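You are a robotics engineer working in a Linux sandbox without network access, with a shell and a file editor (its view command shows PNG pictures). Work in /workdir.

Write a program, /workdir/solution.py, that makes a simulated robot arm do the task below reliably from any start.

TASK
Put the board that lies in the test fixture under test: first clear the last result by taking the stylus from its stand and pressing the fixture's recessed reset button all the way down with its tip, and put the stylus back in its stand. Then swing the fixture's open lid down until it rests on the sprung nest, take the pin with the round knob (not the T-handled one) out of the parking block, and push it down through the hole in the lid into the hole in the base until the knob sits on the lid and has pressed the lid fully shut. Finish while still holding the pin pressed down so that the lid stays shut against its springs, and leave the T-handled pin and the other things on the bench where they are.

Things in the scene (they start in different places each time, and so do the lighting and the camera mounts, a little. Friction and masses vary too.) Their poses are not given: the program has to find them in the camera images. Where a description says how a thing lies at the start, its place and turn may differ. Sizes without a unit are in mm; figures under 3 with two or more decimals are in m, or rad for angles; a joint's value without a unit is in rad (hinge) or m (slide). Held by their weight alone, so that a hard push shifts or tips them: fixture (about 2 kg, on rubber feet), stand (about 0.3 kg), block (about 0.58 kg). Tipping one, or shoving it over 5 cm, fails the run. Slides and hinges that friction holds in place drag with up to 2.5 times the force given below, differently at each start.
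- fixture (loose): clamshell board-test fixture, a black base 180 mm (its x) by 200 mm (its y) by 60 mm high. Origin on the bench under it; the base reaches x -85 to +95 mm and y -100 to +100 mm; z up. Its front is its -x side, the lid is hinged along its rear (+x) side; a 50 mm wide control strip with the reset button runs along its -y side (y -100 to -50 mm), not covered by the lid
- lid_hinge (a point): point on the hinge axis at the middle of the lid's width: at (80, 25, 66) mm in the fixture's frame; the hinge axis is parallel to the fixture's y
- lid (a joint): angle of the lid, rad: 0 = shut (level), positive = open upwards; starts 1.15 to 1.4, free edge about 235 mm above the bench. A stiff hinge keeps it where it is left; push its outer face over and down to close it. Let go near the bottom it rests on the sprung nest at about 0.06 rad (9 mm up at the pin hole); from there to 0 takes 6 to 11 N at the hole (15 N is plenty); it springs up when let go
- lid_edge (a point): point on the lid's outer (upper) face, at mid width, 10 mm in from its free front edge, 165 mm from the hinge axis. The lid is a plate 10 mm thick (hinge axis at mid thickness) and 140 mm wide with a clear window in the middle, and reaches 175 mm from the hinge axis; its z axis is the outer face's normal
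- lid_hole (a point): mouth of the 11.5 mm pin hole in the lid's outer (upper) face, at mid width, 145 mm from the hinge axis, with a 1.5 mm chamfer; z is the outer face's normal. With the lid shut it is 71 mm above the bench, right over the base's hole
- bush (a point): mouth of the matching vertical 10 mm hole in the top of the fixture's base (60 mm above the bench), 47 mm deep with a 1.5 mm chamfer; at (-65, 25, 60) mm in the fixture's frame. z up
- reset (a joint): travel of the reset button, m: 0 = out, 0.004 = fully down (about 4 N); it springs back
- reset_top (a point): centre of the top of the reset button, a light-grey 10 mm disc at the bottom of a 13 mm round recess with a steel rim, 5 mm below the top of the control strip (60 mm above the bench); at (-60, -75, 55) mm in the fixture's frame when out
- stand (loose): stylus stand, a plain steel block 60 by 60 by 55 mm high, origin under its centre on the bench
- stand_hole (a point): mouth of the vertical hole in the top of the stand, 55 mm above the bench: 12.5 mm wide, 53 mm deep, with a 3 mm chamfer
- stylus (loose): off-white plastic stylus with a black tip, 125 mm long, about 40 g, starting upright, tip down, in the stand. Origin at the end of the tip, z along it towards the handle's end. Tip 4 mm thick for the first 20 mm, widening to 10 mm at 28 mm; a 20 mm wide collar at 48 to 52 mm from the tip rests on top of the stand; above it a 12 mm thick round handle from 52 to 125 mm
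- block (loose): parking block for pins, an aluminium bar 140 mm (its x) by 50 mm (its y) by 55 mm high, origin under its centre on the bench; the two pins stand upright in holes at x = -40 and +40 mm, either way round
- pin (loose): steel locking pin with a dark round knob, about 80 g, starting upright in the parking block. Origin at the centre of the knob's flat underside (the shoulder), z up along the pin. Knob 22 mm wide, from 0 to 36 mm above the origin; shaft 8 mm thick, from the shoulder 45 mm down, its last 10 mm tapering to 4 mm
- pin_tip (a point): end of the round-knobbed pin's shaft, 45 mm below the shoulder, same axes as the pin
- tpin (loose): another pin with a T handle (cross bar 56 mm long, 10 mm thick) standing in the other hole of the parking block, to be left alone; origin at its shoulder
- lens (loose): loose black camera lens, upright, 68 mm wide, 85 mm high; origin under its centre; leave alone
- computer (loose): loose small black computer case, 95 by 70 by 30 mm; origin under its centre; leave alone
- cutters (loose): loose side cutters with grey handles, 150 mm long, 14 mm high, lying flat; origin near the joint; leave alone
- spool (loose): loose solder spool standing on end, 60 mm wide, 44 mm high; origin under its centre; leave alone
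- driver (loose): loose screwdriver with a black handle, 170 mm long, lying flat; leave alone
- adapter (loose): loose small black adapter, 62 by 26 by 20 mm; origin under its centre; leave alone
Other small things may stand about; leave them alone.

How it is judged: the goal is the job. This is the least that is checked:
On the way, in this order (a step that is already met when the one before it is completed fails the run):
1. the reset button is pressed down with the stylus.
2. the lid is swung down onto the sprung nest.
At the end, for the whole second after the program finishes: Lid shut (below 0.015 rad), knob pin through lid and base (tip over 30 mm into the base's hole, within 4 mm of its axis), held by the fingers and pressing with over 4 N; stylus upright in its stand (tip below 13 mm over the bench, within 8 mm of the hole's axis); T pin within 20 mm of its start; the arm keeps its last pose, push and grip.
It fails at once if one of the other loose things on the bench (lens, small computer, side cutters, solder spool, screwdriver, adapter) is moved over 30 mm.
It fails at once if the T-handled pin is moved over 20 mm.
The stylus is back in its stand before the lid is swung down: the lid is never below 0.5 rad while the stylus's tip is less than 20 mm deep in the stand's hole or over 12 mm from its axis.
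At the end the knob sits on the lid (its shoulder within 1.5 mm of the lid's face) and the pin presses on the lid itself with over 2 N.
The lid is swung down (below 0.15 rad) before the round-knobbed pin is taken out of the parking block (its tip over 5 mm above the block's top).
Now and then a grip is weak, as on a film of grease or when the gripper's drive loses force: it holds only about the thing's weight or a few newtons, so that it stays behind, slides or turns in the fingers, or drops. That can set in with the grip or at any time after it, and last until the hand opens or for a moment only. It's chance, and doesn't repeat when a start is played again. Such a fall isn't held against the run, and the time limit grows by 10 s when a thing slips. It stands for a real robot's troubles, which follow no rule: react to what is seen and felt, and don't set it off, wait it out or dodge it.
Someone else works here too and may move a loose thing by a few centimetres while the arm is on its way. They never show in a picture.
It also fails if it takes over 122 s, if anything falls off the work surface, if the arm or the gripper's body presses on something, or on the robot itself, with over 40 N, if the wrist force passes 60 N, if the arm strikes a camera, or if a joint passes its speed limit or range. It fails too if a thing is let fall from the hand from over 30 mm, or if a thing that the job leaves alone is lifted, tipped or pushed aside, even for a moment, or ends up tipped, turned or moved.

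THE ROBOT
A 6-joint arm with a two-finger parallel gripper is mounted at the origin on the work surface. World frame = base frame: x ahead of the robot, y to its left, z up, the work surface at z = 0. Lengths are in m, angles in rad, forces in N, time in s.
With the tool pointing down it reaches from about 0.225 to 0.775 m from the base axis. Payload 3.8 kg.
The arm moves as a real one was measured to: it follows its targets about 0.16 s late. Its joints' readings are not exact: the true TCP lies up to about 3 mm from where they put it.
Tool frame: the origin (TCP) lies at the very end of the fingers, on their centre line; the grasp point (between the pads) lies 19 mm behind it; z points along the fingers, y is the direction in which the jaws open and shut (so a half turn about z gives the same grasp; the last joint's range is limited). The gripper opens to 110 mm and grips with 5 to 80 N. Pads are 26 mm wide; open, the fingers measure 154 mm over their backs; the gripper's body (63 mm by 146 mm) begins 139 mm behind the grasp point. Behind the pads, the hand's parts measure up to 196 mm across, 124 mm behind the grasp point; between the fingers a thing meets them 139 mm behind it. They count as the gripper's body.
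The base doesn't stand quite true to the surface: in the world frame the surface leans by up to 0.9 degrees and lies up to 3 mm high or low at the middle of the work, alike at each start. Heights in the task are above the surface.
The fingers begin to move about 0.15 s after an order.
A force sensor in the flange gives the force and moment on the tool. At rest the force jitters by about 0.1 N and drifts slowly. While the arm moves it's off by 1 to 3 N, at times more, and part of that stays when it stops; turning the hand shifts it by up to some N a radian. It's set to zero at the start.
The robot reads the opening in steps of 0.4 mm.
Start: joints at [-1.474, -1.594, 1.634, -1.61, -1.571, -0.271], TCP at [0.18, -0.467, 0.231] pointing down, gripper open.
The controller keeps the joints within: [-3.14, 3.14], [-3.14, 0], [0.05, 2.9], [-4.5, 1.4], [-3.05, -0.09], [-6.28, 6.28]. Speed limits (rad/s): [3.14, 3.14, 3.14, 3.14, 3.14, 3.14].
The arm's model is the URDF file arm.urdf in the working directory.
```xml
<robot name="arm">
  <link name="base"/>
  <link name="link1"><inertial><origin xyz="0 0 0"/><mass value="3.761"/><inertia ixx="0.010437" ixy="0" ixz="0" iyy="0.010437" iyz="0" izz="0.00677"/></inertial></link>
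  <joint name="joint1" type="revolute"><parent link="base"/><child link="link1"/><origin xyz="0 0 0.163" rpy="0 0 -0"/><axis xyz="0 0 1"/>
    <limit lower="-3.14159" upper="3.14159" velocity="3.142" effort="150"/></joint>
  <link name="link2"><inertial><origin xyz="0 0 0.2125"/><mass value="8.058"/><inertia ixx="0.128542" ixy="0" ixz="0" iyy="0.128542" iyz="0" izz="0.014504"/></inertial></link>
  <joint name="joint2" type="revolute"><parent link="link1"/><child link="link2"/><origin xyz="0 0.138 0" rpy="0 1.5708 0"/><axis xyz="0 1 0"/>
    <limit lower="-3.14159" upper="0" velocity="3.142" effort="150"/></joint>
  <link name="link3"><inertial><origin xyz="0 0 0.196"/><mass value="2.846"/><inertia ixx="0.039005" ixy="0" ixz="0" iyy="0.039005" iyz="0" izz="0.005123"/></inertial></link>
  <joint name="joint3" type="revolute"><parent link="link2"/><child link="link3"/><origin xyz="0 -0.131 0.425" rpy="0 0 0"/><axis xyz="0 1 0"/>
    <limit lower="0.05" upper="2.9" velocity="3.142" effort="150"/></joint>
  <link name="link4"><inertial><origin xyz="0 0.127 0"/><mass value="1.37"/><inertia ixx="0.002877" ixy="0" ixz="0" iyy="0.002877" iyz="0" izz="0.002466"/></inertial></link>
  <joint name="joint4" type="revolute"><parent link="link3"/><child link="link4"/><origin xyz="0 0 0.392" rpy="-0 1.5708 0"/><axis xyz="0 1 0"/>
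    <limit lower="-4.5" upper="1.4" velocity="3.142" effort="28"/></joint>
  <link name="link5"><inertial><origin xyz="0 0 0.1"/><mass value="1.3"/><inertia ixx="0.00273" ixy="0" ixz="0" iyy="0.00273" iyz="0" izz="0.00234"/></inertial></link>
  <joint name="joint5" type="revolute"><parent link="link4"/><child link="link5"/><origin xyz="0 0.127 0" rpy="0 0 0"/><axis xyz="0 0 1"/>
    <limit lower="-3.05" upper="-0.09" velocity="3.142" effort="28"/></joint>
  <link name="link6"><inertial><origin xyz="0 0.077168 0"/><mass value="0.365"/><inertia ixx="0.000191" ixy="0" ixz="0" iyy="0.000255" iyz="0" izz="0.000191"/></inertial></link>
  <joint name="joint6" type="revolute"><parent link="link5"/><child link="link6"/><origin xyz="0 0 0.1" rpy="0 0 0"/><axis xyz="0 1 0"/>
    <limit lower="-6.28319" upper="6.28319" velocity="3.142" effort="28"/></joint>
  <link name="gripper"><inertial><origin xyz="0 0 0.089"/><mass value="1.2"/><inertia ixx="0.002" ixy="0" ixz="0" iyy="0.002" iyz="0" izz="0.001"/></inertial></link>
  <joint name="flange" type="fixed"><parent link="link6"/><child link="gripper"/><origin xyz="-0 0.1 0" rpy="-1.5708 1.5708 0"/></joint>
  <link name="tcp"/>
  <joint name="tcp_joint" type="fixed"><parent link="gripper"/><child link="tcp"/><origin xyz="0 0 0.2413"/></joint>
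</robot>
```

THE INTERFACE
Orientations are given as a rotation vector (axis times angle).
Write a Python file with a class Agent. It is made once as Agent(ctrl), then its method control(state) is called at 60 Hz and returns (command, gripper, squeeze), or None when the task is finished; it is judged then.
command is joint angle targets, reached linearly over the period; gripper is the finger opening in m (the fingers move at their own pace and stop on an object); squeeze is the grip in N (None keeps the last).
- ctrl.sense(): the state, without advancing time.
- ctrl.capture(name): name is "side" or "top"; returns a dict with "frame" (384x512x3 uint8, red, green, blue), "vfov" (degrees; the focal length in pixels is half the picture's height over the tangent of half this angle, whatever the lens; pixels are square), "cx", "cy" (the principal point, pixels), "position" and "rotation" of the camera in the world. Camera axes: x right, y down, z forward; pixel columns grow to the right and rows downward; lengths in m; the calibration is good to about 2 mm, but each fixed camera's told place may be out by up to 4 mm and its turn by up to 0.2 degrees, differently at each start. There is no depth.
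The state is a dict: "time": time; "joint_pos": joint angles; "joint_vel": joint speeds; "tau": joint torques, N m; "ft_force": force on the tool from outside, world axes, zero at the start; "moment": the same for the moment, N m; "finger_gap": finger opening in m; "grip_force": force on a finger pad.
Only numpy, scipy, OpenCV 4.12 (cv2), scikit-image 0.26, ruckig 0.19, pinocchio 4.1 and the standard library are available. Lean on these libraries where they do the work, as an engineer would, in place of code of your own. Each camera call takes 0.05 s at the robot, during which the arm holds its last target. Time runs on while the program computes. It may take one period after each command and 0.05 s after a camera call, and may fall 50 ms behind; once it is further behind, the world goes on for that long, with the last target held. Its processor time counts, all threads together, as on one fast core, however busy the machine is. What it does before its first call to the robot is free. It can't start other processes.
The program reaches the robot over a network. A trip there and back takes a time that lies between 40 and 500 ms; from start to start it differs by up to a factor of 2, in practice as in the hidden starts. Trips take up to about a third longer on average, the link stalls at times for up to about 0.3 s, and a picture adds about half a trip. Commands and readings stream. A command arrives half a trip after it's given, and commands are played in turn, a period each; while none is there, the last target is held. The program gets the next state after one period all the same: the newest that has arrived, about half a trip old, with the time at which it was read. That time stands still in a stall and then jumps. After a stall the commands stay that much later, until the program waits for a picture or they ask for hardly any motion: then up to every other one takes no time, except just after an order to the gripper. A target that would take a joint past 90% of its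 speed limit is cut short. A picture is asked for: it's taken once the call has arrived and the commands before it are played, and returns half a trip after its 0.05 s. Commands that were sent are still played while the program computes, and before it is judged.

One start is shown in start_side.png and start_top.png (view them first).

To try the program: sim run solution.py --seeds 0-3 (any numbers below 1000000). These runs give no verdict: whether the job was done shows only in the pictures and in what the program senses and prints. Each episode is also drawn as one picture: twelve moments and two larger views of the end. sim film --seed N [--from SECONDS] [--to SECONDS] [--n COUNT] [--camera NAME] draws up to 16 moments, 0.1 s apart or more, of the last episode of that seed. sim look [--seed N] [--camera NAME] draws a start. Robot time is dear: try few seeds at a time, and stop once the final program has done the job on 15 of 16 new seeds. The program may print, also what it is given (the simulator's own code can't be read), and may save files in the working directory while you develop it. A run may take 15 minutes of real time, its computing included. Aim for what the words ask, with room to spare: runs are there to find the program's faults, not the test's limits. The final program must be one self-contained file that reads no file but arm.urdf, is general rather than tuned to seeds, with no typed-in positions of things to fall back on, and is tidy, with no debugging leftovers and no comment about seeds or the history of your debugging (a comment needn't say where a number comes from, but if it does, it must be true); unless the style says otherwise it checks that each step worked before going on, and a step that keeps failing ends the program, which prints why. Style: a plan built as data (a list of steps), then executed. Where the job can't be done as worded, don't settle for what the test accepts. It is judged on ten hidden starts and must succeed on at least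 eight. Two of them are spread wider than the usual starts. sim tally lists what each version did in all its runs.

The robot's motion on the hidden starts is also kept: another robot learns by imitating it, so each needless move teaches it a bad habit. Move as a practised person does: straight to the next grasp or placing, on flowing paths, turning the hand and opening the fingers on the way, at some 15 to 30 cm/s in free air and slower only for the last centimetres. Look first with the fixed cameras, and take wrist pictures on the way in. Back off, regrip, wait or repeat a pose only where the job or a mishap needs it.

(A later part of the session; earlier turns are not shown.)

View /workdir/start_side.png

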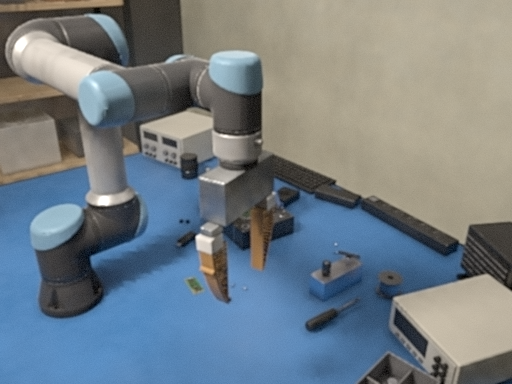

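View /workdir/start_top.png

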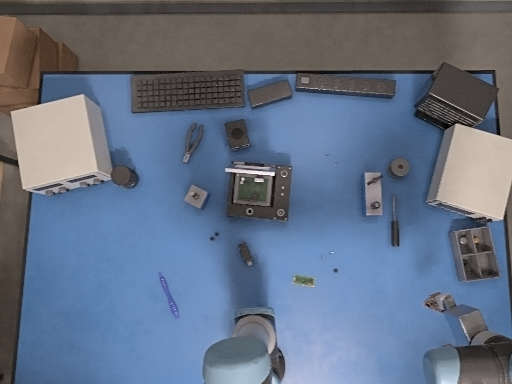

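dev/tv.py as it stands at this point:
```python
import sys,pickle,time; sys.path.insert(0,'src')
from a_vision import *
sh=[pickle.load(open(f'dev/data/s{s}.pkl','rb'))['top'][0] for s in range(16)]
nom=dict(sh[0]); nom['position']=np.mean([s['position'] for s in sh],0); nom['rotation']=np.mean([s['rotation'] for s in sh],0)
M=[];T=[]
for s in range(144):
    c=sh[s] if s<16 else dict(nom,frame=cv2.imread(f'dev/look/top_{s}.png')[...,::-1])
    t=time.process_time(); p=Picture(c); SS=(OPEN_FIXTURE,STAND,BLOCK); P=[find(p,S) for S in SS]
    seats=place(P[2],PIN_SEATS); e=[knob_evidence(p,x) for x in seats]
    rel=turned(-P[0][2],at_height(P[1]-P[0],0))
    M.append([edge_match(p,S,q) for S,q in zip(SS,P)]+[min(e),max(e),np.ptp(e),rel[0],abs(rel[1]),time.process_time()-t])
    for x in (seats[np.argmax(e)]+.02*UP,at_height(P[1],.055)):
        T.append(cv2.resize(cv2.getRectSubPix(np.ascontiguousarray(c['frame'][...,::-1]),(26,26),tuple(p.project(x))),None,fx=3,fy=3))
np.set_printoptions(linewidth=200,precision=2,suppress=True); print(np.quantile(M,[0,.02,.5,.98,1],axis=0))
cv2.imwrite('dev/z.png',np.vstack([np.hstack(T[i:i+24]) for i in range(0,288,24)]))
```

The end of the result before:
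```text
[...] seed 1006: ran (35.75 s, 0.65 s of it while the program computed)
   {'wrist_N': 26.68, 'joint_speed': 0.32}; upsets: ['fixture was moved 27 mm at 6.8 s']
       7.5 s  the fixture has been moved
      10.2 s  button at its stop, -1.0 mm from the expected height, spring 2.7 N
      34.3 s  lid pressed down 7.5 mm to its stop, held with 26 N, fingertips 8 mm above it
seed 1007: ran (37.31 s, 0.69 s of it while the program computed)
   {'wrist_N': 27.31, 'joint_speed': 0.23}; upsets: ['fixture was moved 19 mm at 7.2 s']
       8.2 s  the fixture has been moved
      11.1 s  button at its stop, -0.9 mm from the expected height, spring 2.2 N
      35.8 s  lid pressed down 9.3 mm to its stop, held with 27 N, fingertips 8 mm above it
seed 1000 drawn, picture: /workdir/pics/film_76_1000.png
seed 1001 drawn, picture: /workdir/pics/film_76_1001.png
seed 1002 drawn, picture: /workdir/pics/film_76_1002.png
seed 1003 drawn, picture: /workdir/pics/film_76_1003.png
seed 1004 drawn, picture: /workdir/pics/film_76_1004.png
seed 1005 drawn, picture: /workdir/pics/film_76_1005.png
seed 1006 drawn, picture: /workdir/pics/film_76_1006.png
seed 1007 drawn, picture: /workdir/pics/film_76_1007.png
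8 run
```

```bash
cd /workdir; sim run solution.py --seeds 1008-1015 | tee dev/final2.txt | grep -v -e done: -e printed: -e drawn| sed 's/peaks.*limit)://'
for s in $(seq 1000 1015); do p=$(sim look --seed $s --camera top | cut -d' ' -f2); mv $p dev/look/top_$s.png; done
python3 - <<'E'
import cv2,glob,numpy as np
for k,rng in enumerate((range(1000,1008),range(1008,1016))):
    o=[]
    for s in rng:
        f=cv2.imread(sorted(glob.glob(f'pics/film_*_{s}.png'))[-1]); e=f[675:,:600]; a=cv2.resize(cv2.imread(f'dev/look/top_{s}.png'),(600,450))
        r=cv2.resize(np.vstack([a[125:310,90:510],e[125:310,90:510],f[675:,600:][130:390,150:570]]),None,fx=1.15,fy=1.15,interpolation=cv2.INTER_CUBIC); cv2.putText(r,str(s),(5,20),0,.7,(0,0,255),2); o.append(r)
    cv2.imwrite(f'dev/f{k}.png',np.vstack([np.hstack(o[:4]),np.hstack(o[4:])]))
E
```

View /workdir/dev/f0.png

View /workdir/dev/f1.png

```text
seed 1008: ran (35.57 s, 0.72 s of it while the program computed)
   {'wrist_N': 19.66, 'joint_speed': 0.22}; upsets: ['fixture was moved 19 mm at 3.8 s']
       7.5 s  the fixture has been moved
      11.0 s  button at its stop, -0.7 mm from the expected height, spring 2.7 N
      34.1 s  lid pressed down 6.3 mm to its stop, held with 20 N, fingertips 10 mm above it
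seed 1009: ran (34.61 s, 0.7 s of it while the program computed)
   {'wrist_N': 23.61, 'joint_speed': 0.43}; upsets: ['fixture was moved 32 mm at 3.6 s']
       7.1 s  the fixture has been moved
      10.4 s  button at its stop, -0.9 mm from the expected height, spring 2.9 N
      33.1 s  lid pressed down 6.4 mm to its stop, held with 23 N, fingertips 9 mm above it
seed 1010: ran (42.68 s, 0.83 s of it while the program computed)
   {'wrist_N': 32.03, 'joint_speed': 0.35}
      11.0 s  button at its stop, -1.4 mm from the expected height, spring 2.4 N
      27.6 s  the grip on the pin gave way; it may have slid
      27.9 s  'insert the pin' failed: the pin slipped out of the fingers
      41.1 s  lid pressed down 9.2 mm to its stop, held with 26 N, fingertips 8 mm above it
seed 1011: ran (38.15 s, 0.74 s of it while the program computed)
   {'wrist_N': 20.14, 'joint_speed': 0.28}; upsets: ['fixture was moved 32 mm at 8.5 s']
       9.4 s  the fixture has been moved
      12.3 s  button at its stop, -1.8 mm from the expected height, spring 2.6 N
      36.5 s  lid pressed down 6.5 mm to its stop, held with 19 N, fingertips 11 mm above it
seed 1012: ran (38.11 s, 0.63 s of it while the program computed)
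   {'wrist_N': 20.45, 'joint_speed': 0.3}
      12.2 s  button at its stop, -0.7 mm from the expected height, spring 2.7 N
      36.6 s  lid pressed down 6.2 mm to its stop, held with 20 N, fingertips 10 mm above it
seed 1013: ran (38.68 s, 0.62 s of it while the program computed)
   {'wrist_N': 26.08, 'joint_speed': 0.26}; upsets: ['fixture was moved 30 mm at 9.1 s']
      10.4 s  the fixture has been moved
      13.2 s  button at its stop, -1.8 mm from the expected height, spring 2.2 N
      37.2 s  lid pressed down 9.0 mm to its stop, held with 26 N, fingertips 10 mm above it
seed 1014: ran (36.06 s, 0.58 s of it while the program computed)
   {'wrist_N': 29.48, 'joint_speed': 0.31}
      10.2 s  button at its stop, -1.2 mm from the expected height, spring 2.8 N
      34.6 s  lid pressed down 8.2 mm to its stop, held with 26 N, fingertips 9 mm above it
seed 1015: ran (41.95 s, 0.67 s of it while the program computed)
   {'wrist_N': 33.39, 'joint_speed': 0.49}; upsets: ['fixture was moved 29 mm at 9.5 s']
       6.2 s  'press reset' failed: the grip on the stylus is weak
      10.5 s  the fixture has been moved
      13.6 s  button at its stop, -2.0 mm from the expected height, spring 2.7 N
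      40.4 s  lid pressed down 10.2 mm to its stop, held with 26 N, fingertips 8 mm above it
8 run
```

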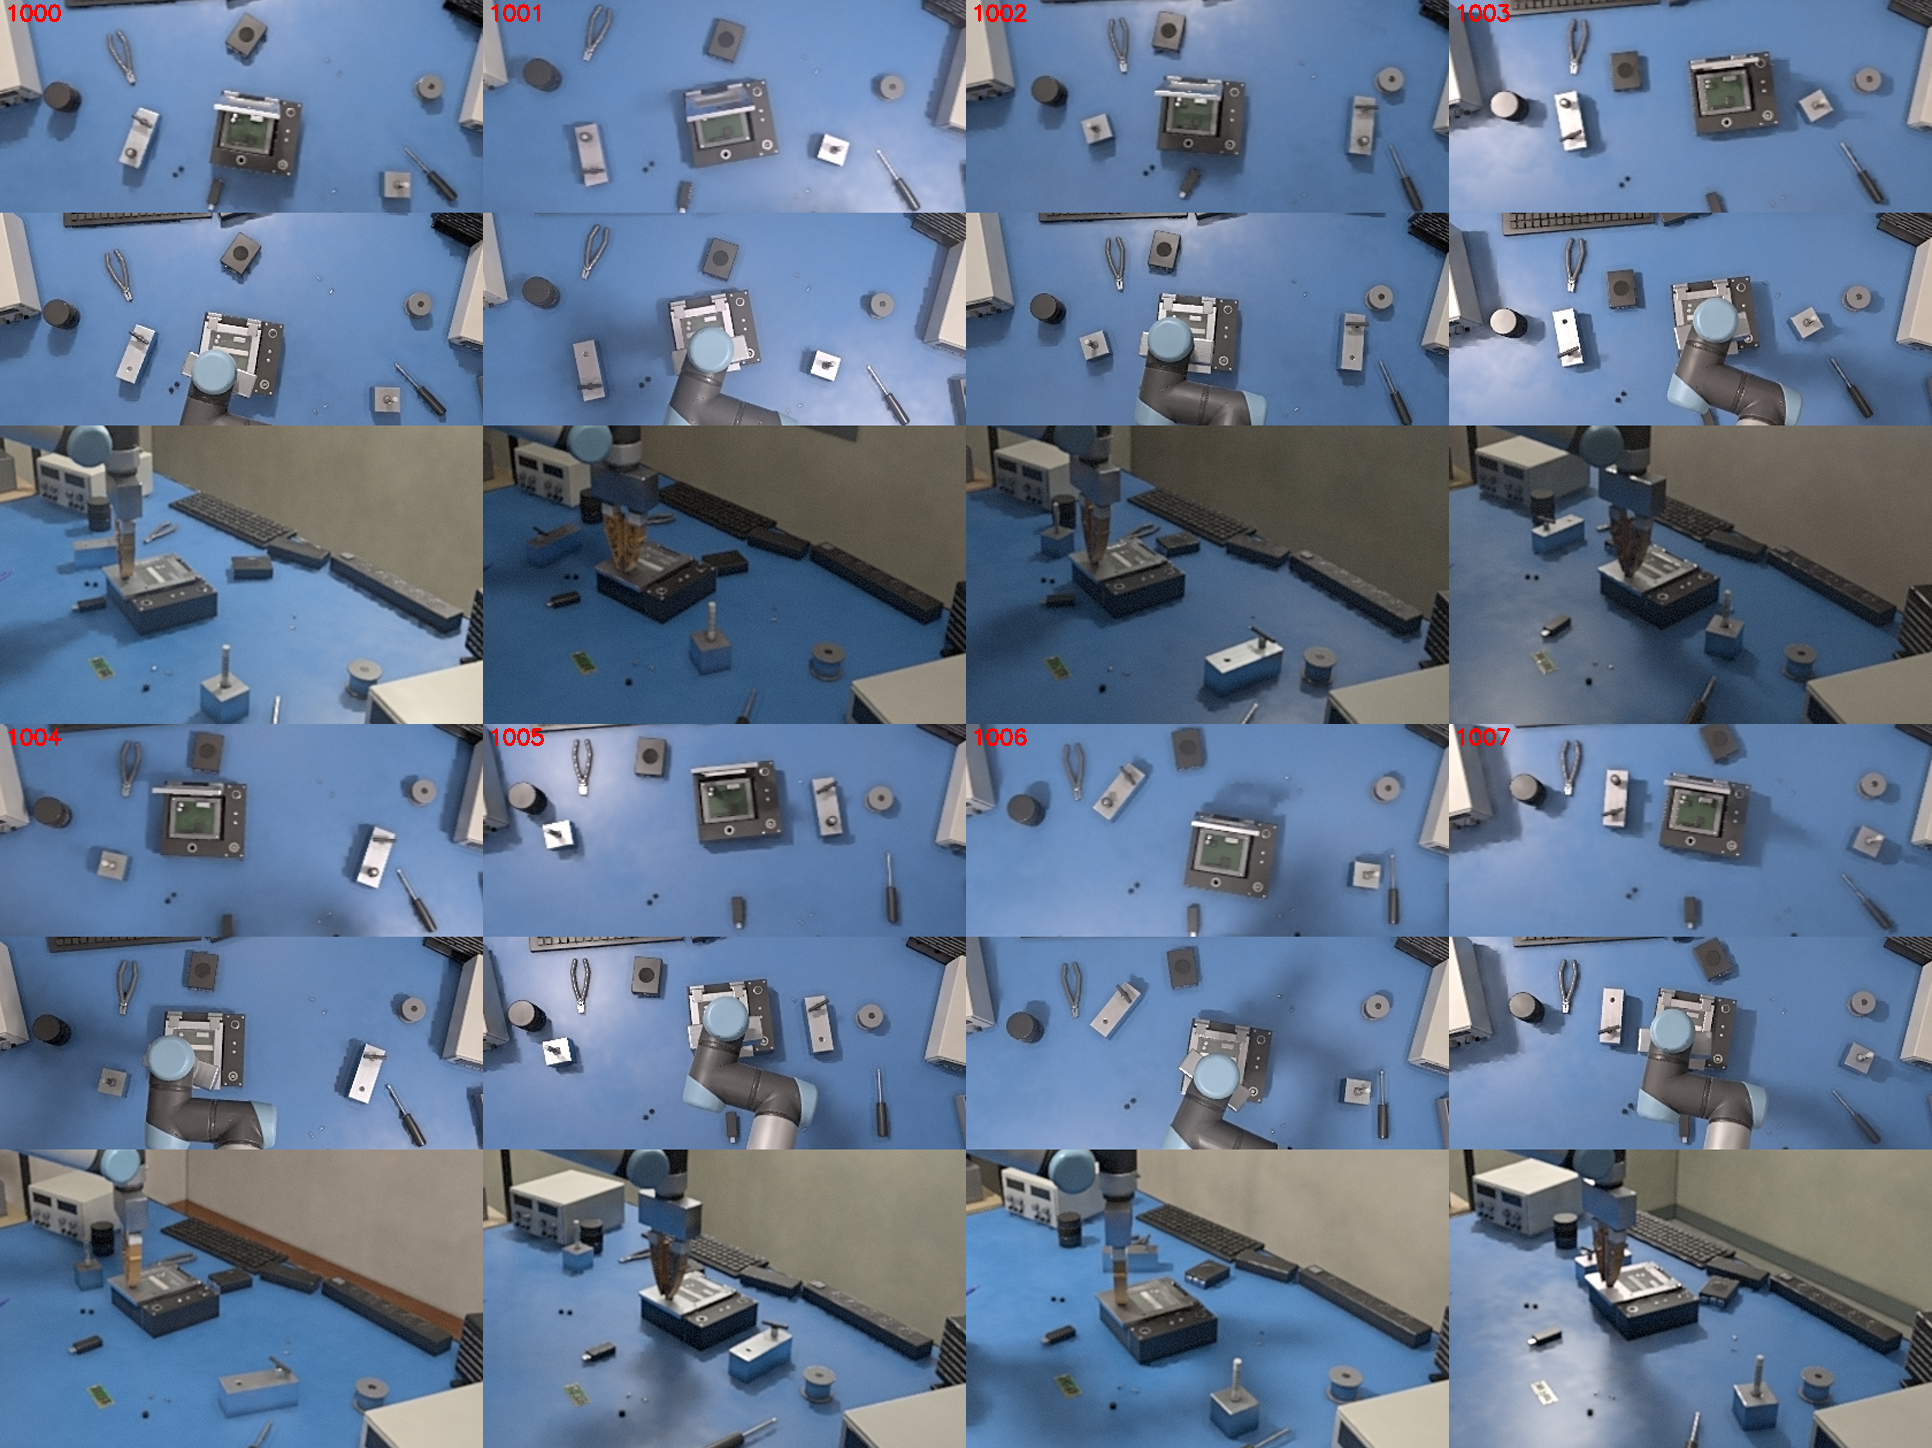

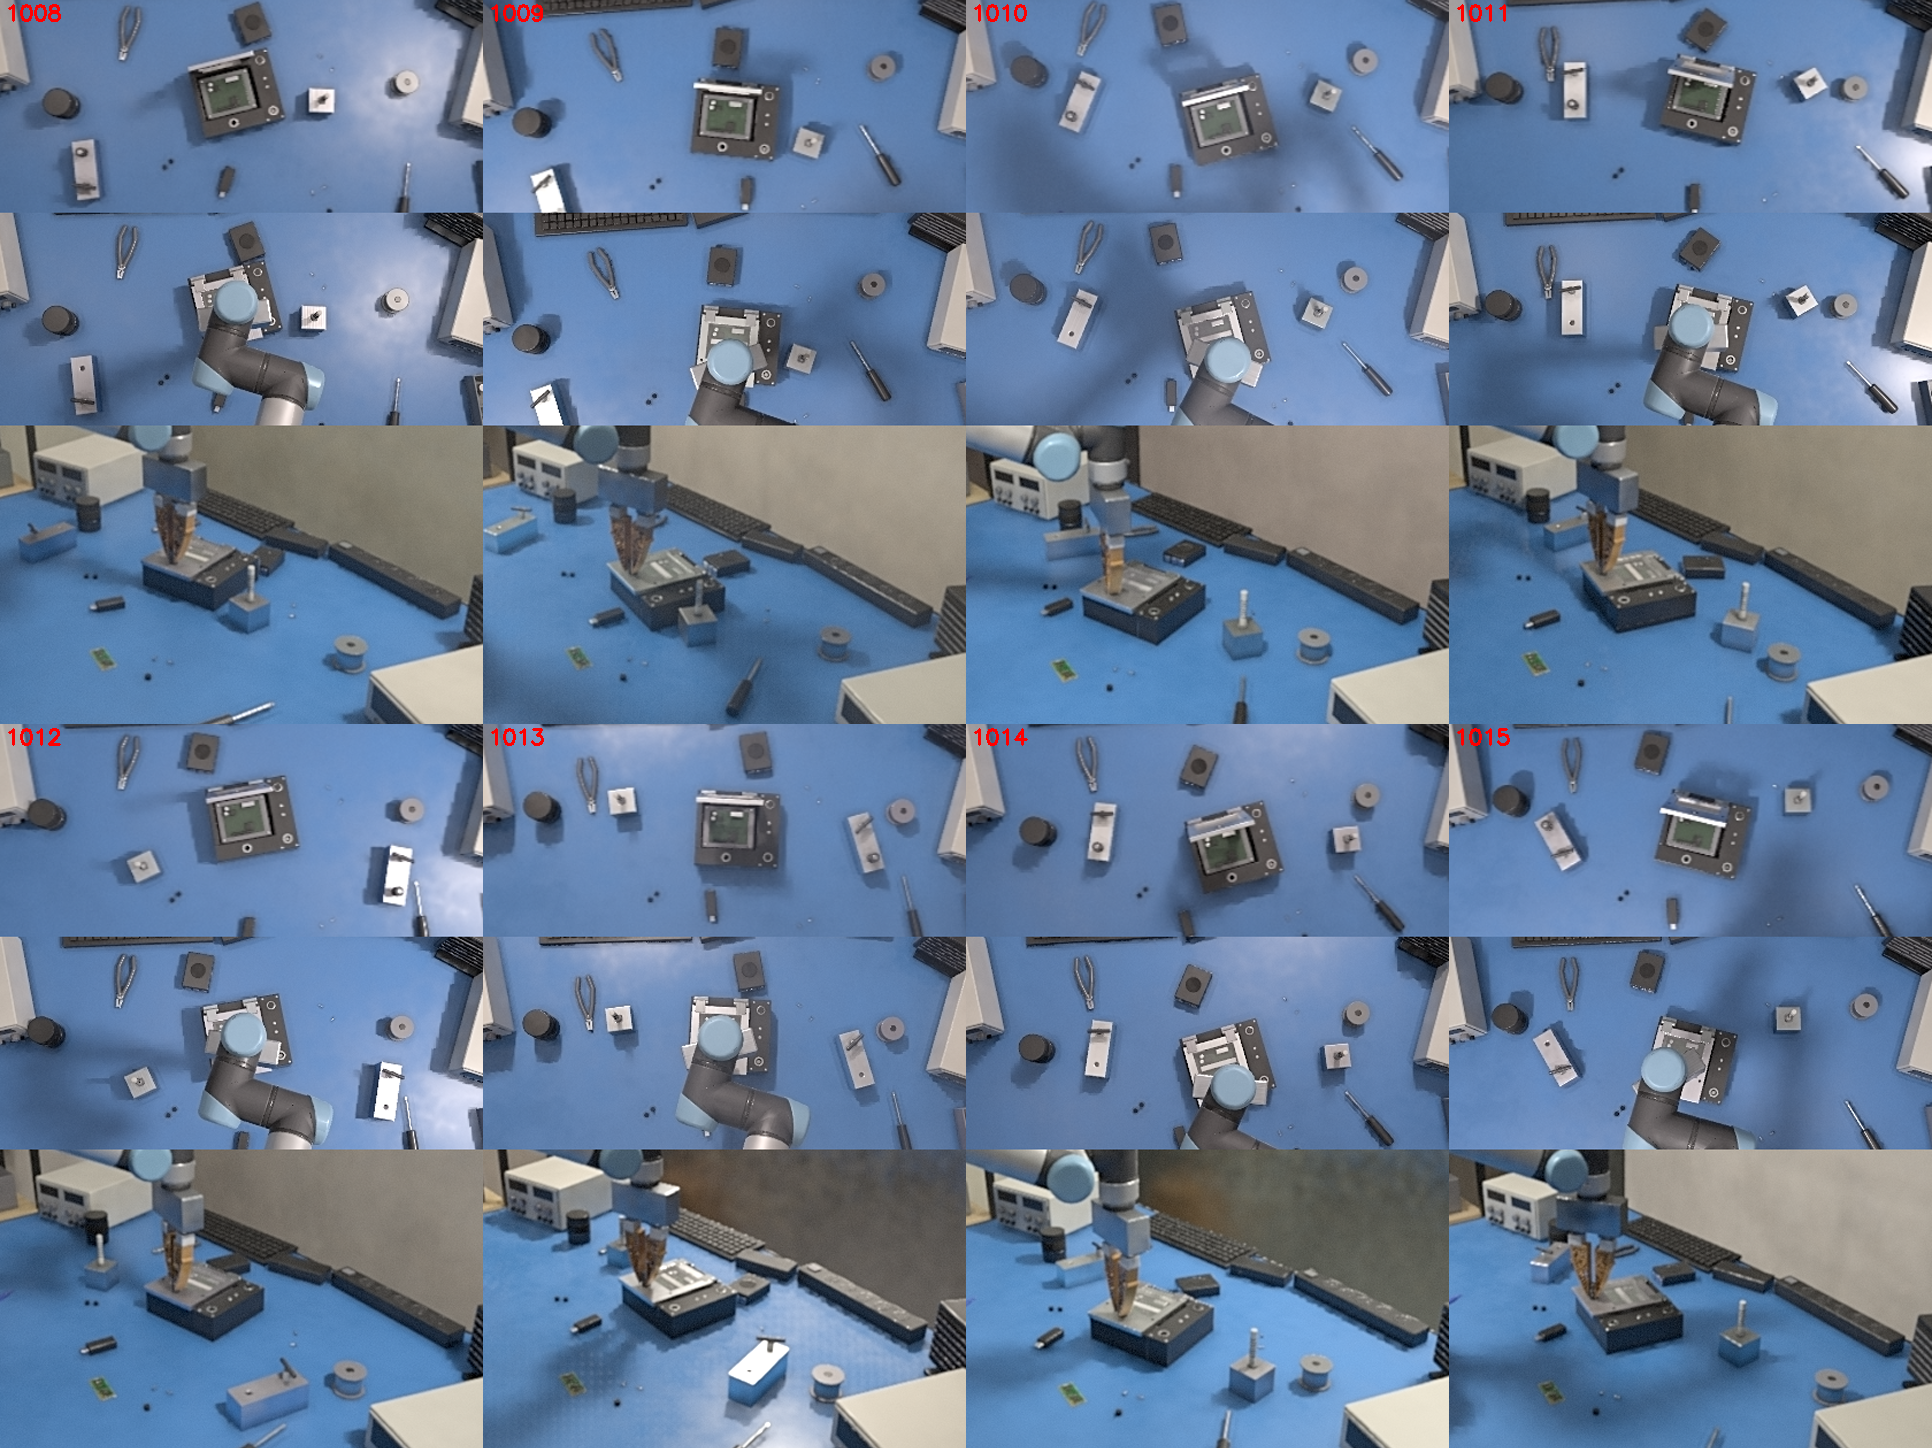

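```bash
cd /workdir; grep -n -i -E "dbg|seed|pickle|open\(|debug" solution.py; grep -c "upsets" dev/final1.txt dev/final2.txt; rm -rf __pycache__; sim tally | tail -15
```

```text
dev/final1.txt:6
dev/final2.txt:5
version 1, dev/probe.py: 4 runs, on seeds 0-3; peak wrist force 0 N, highest fall 0 mm, largest shift of a thing to be left alone 0 mm
version 2, dev/probe.py: 12 runs, on seeds 4-15; peak wrist force 0 N, highest fall 0 mm, largest shift of a thing to be left alone 0 mm
version 3, dev/logged.py: 1 runs, on seeds 6; peak wrist force 36 N, highest fall 0 mm, largest shift of a thing to be left alone 0 mm
version 4, dev/logged.py: 4 runs, on seeds 0-3; peak wrist force 25 N, highest fall 0 mm, largest shift of a thing to be left alone 4 mm
version 5, dev/logged.py: 12 runs, on seeds 2,4-5,7-15; peak wrist force 47 N, highest fall 2 mm, largest shift of a thing to be left alone 13 mm
version 6, dev/logged.py: 12 runs, on seeds 5,7,9,12-13,16-22; peak wrist force 31 N, highest fall 4 mm, largest shift of a thing to be left alone 3 mm
version 7, dev/logged.py: 10 runs, on seeds 30-39; peak wrist force 9 N, highest fall 111 mm, largest shift of a thing to be left alone 3 mm
version 8, dev/logged.py: 6 runs, on seeds 32-33,35-36,38-39; peak wrist force 31 N, highest fall 122 mm, largest shift of a thing to be left alone 11 mm
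version 9, dev/logged.py: 6 runs, on seeds 32,35,78,89,98,143; peak wrist force 27 N, highest fall 0 mm, largest shift of a thing to be left alone 2 mm
version 10, dev/logged.py: 1 runs, on seeds 40; peak wrist force 26 N, highest fall 21 mm, largest shift of a thing to be left alone 1 mm
version 11, solution.py as it stands: 16 runs, on seeds 1000-1015; peak wrist force 35 N, highest fall 8 mm, largest shift of a thing to be left alone 2 mm
```

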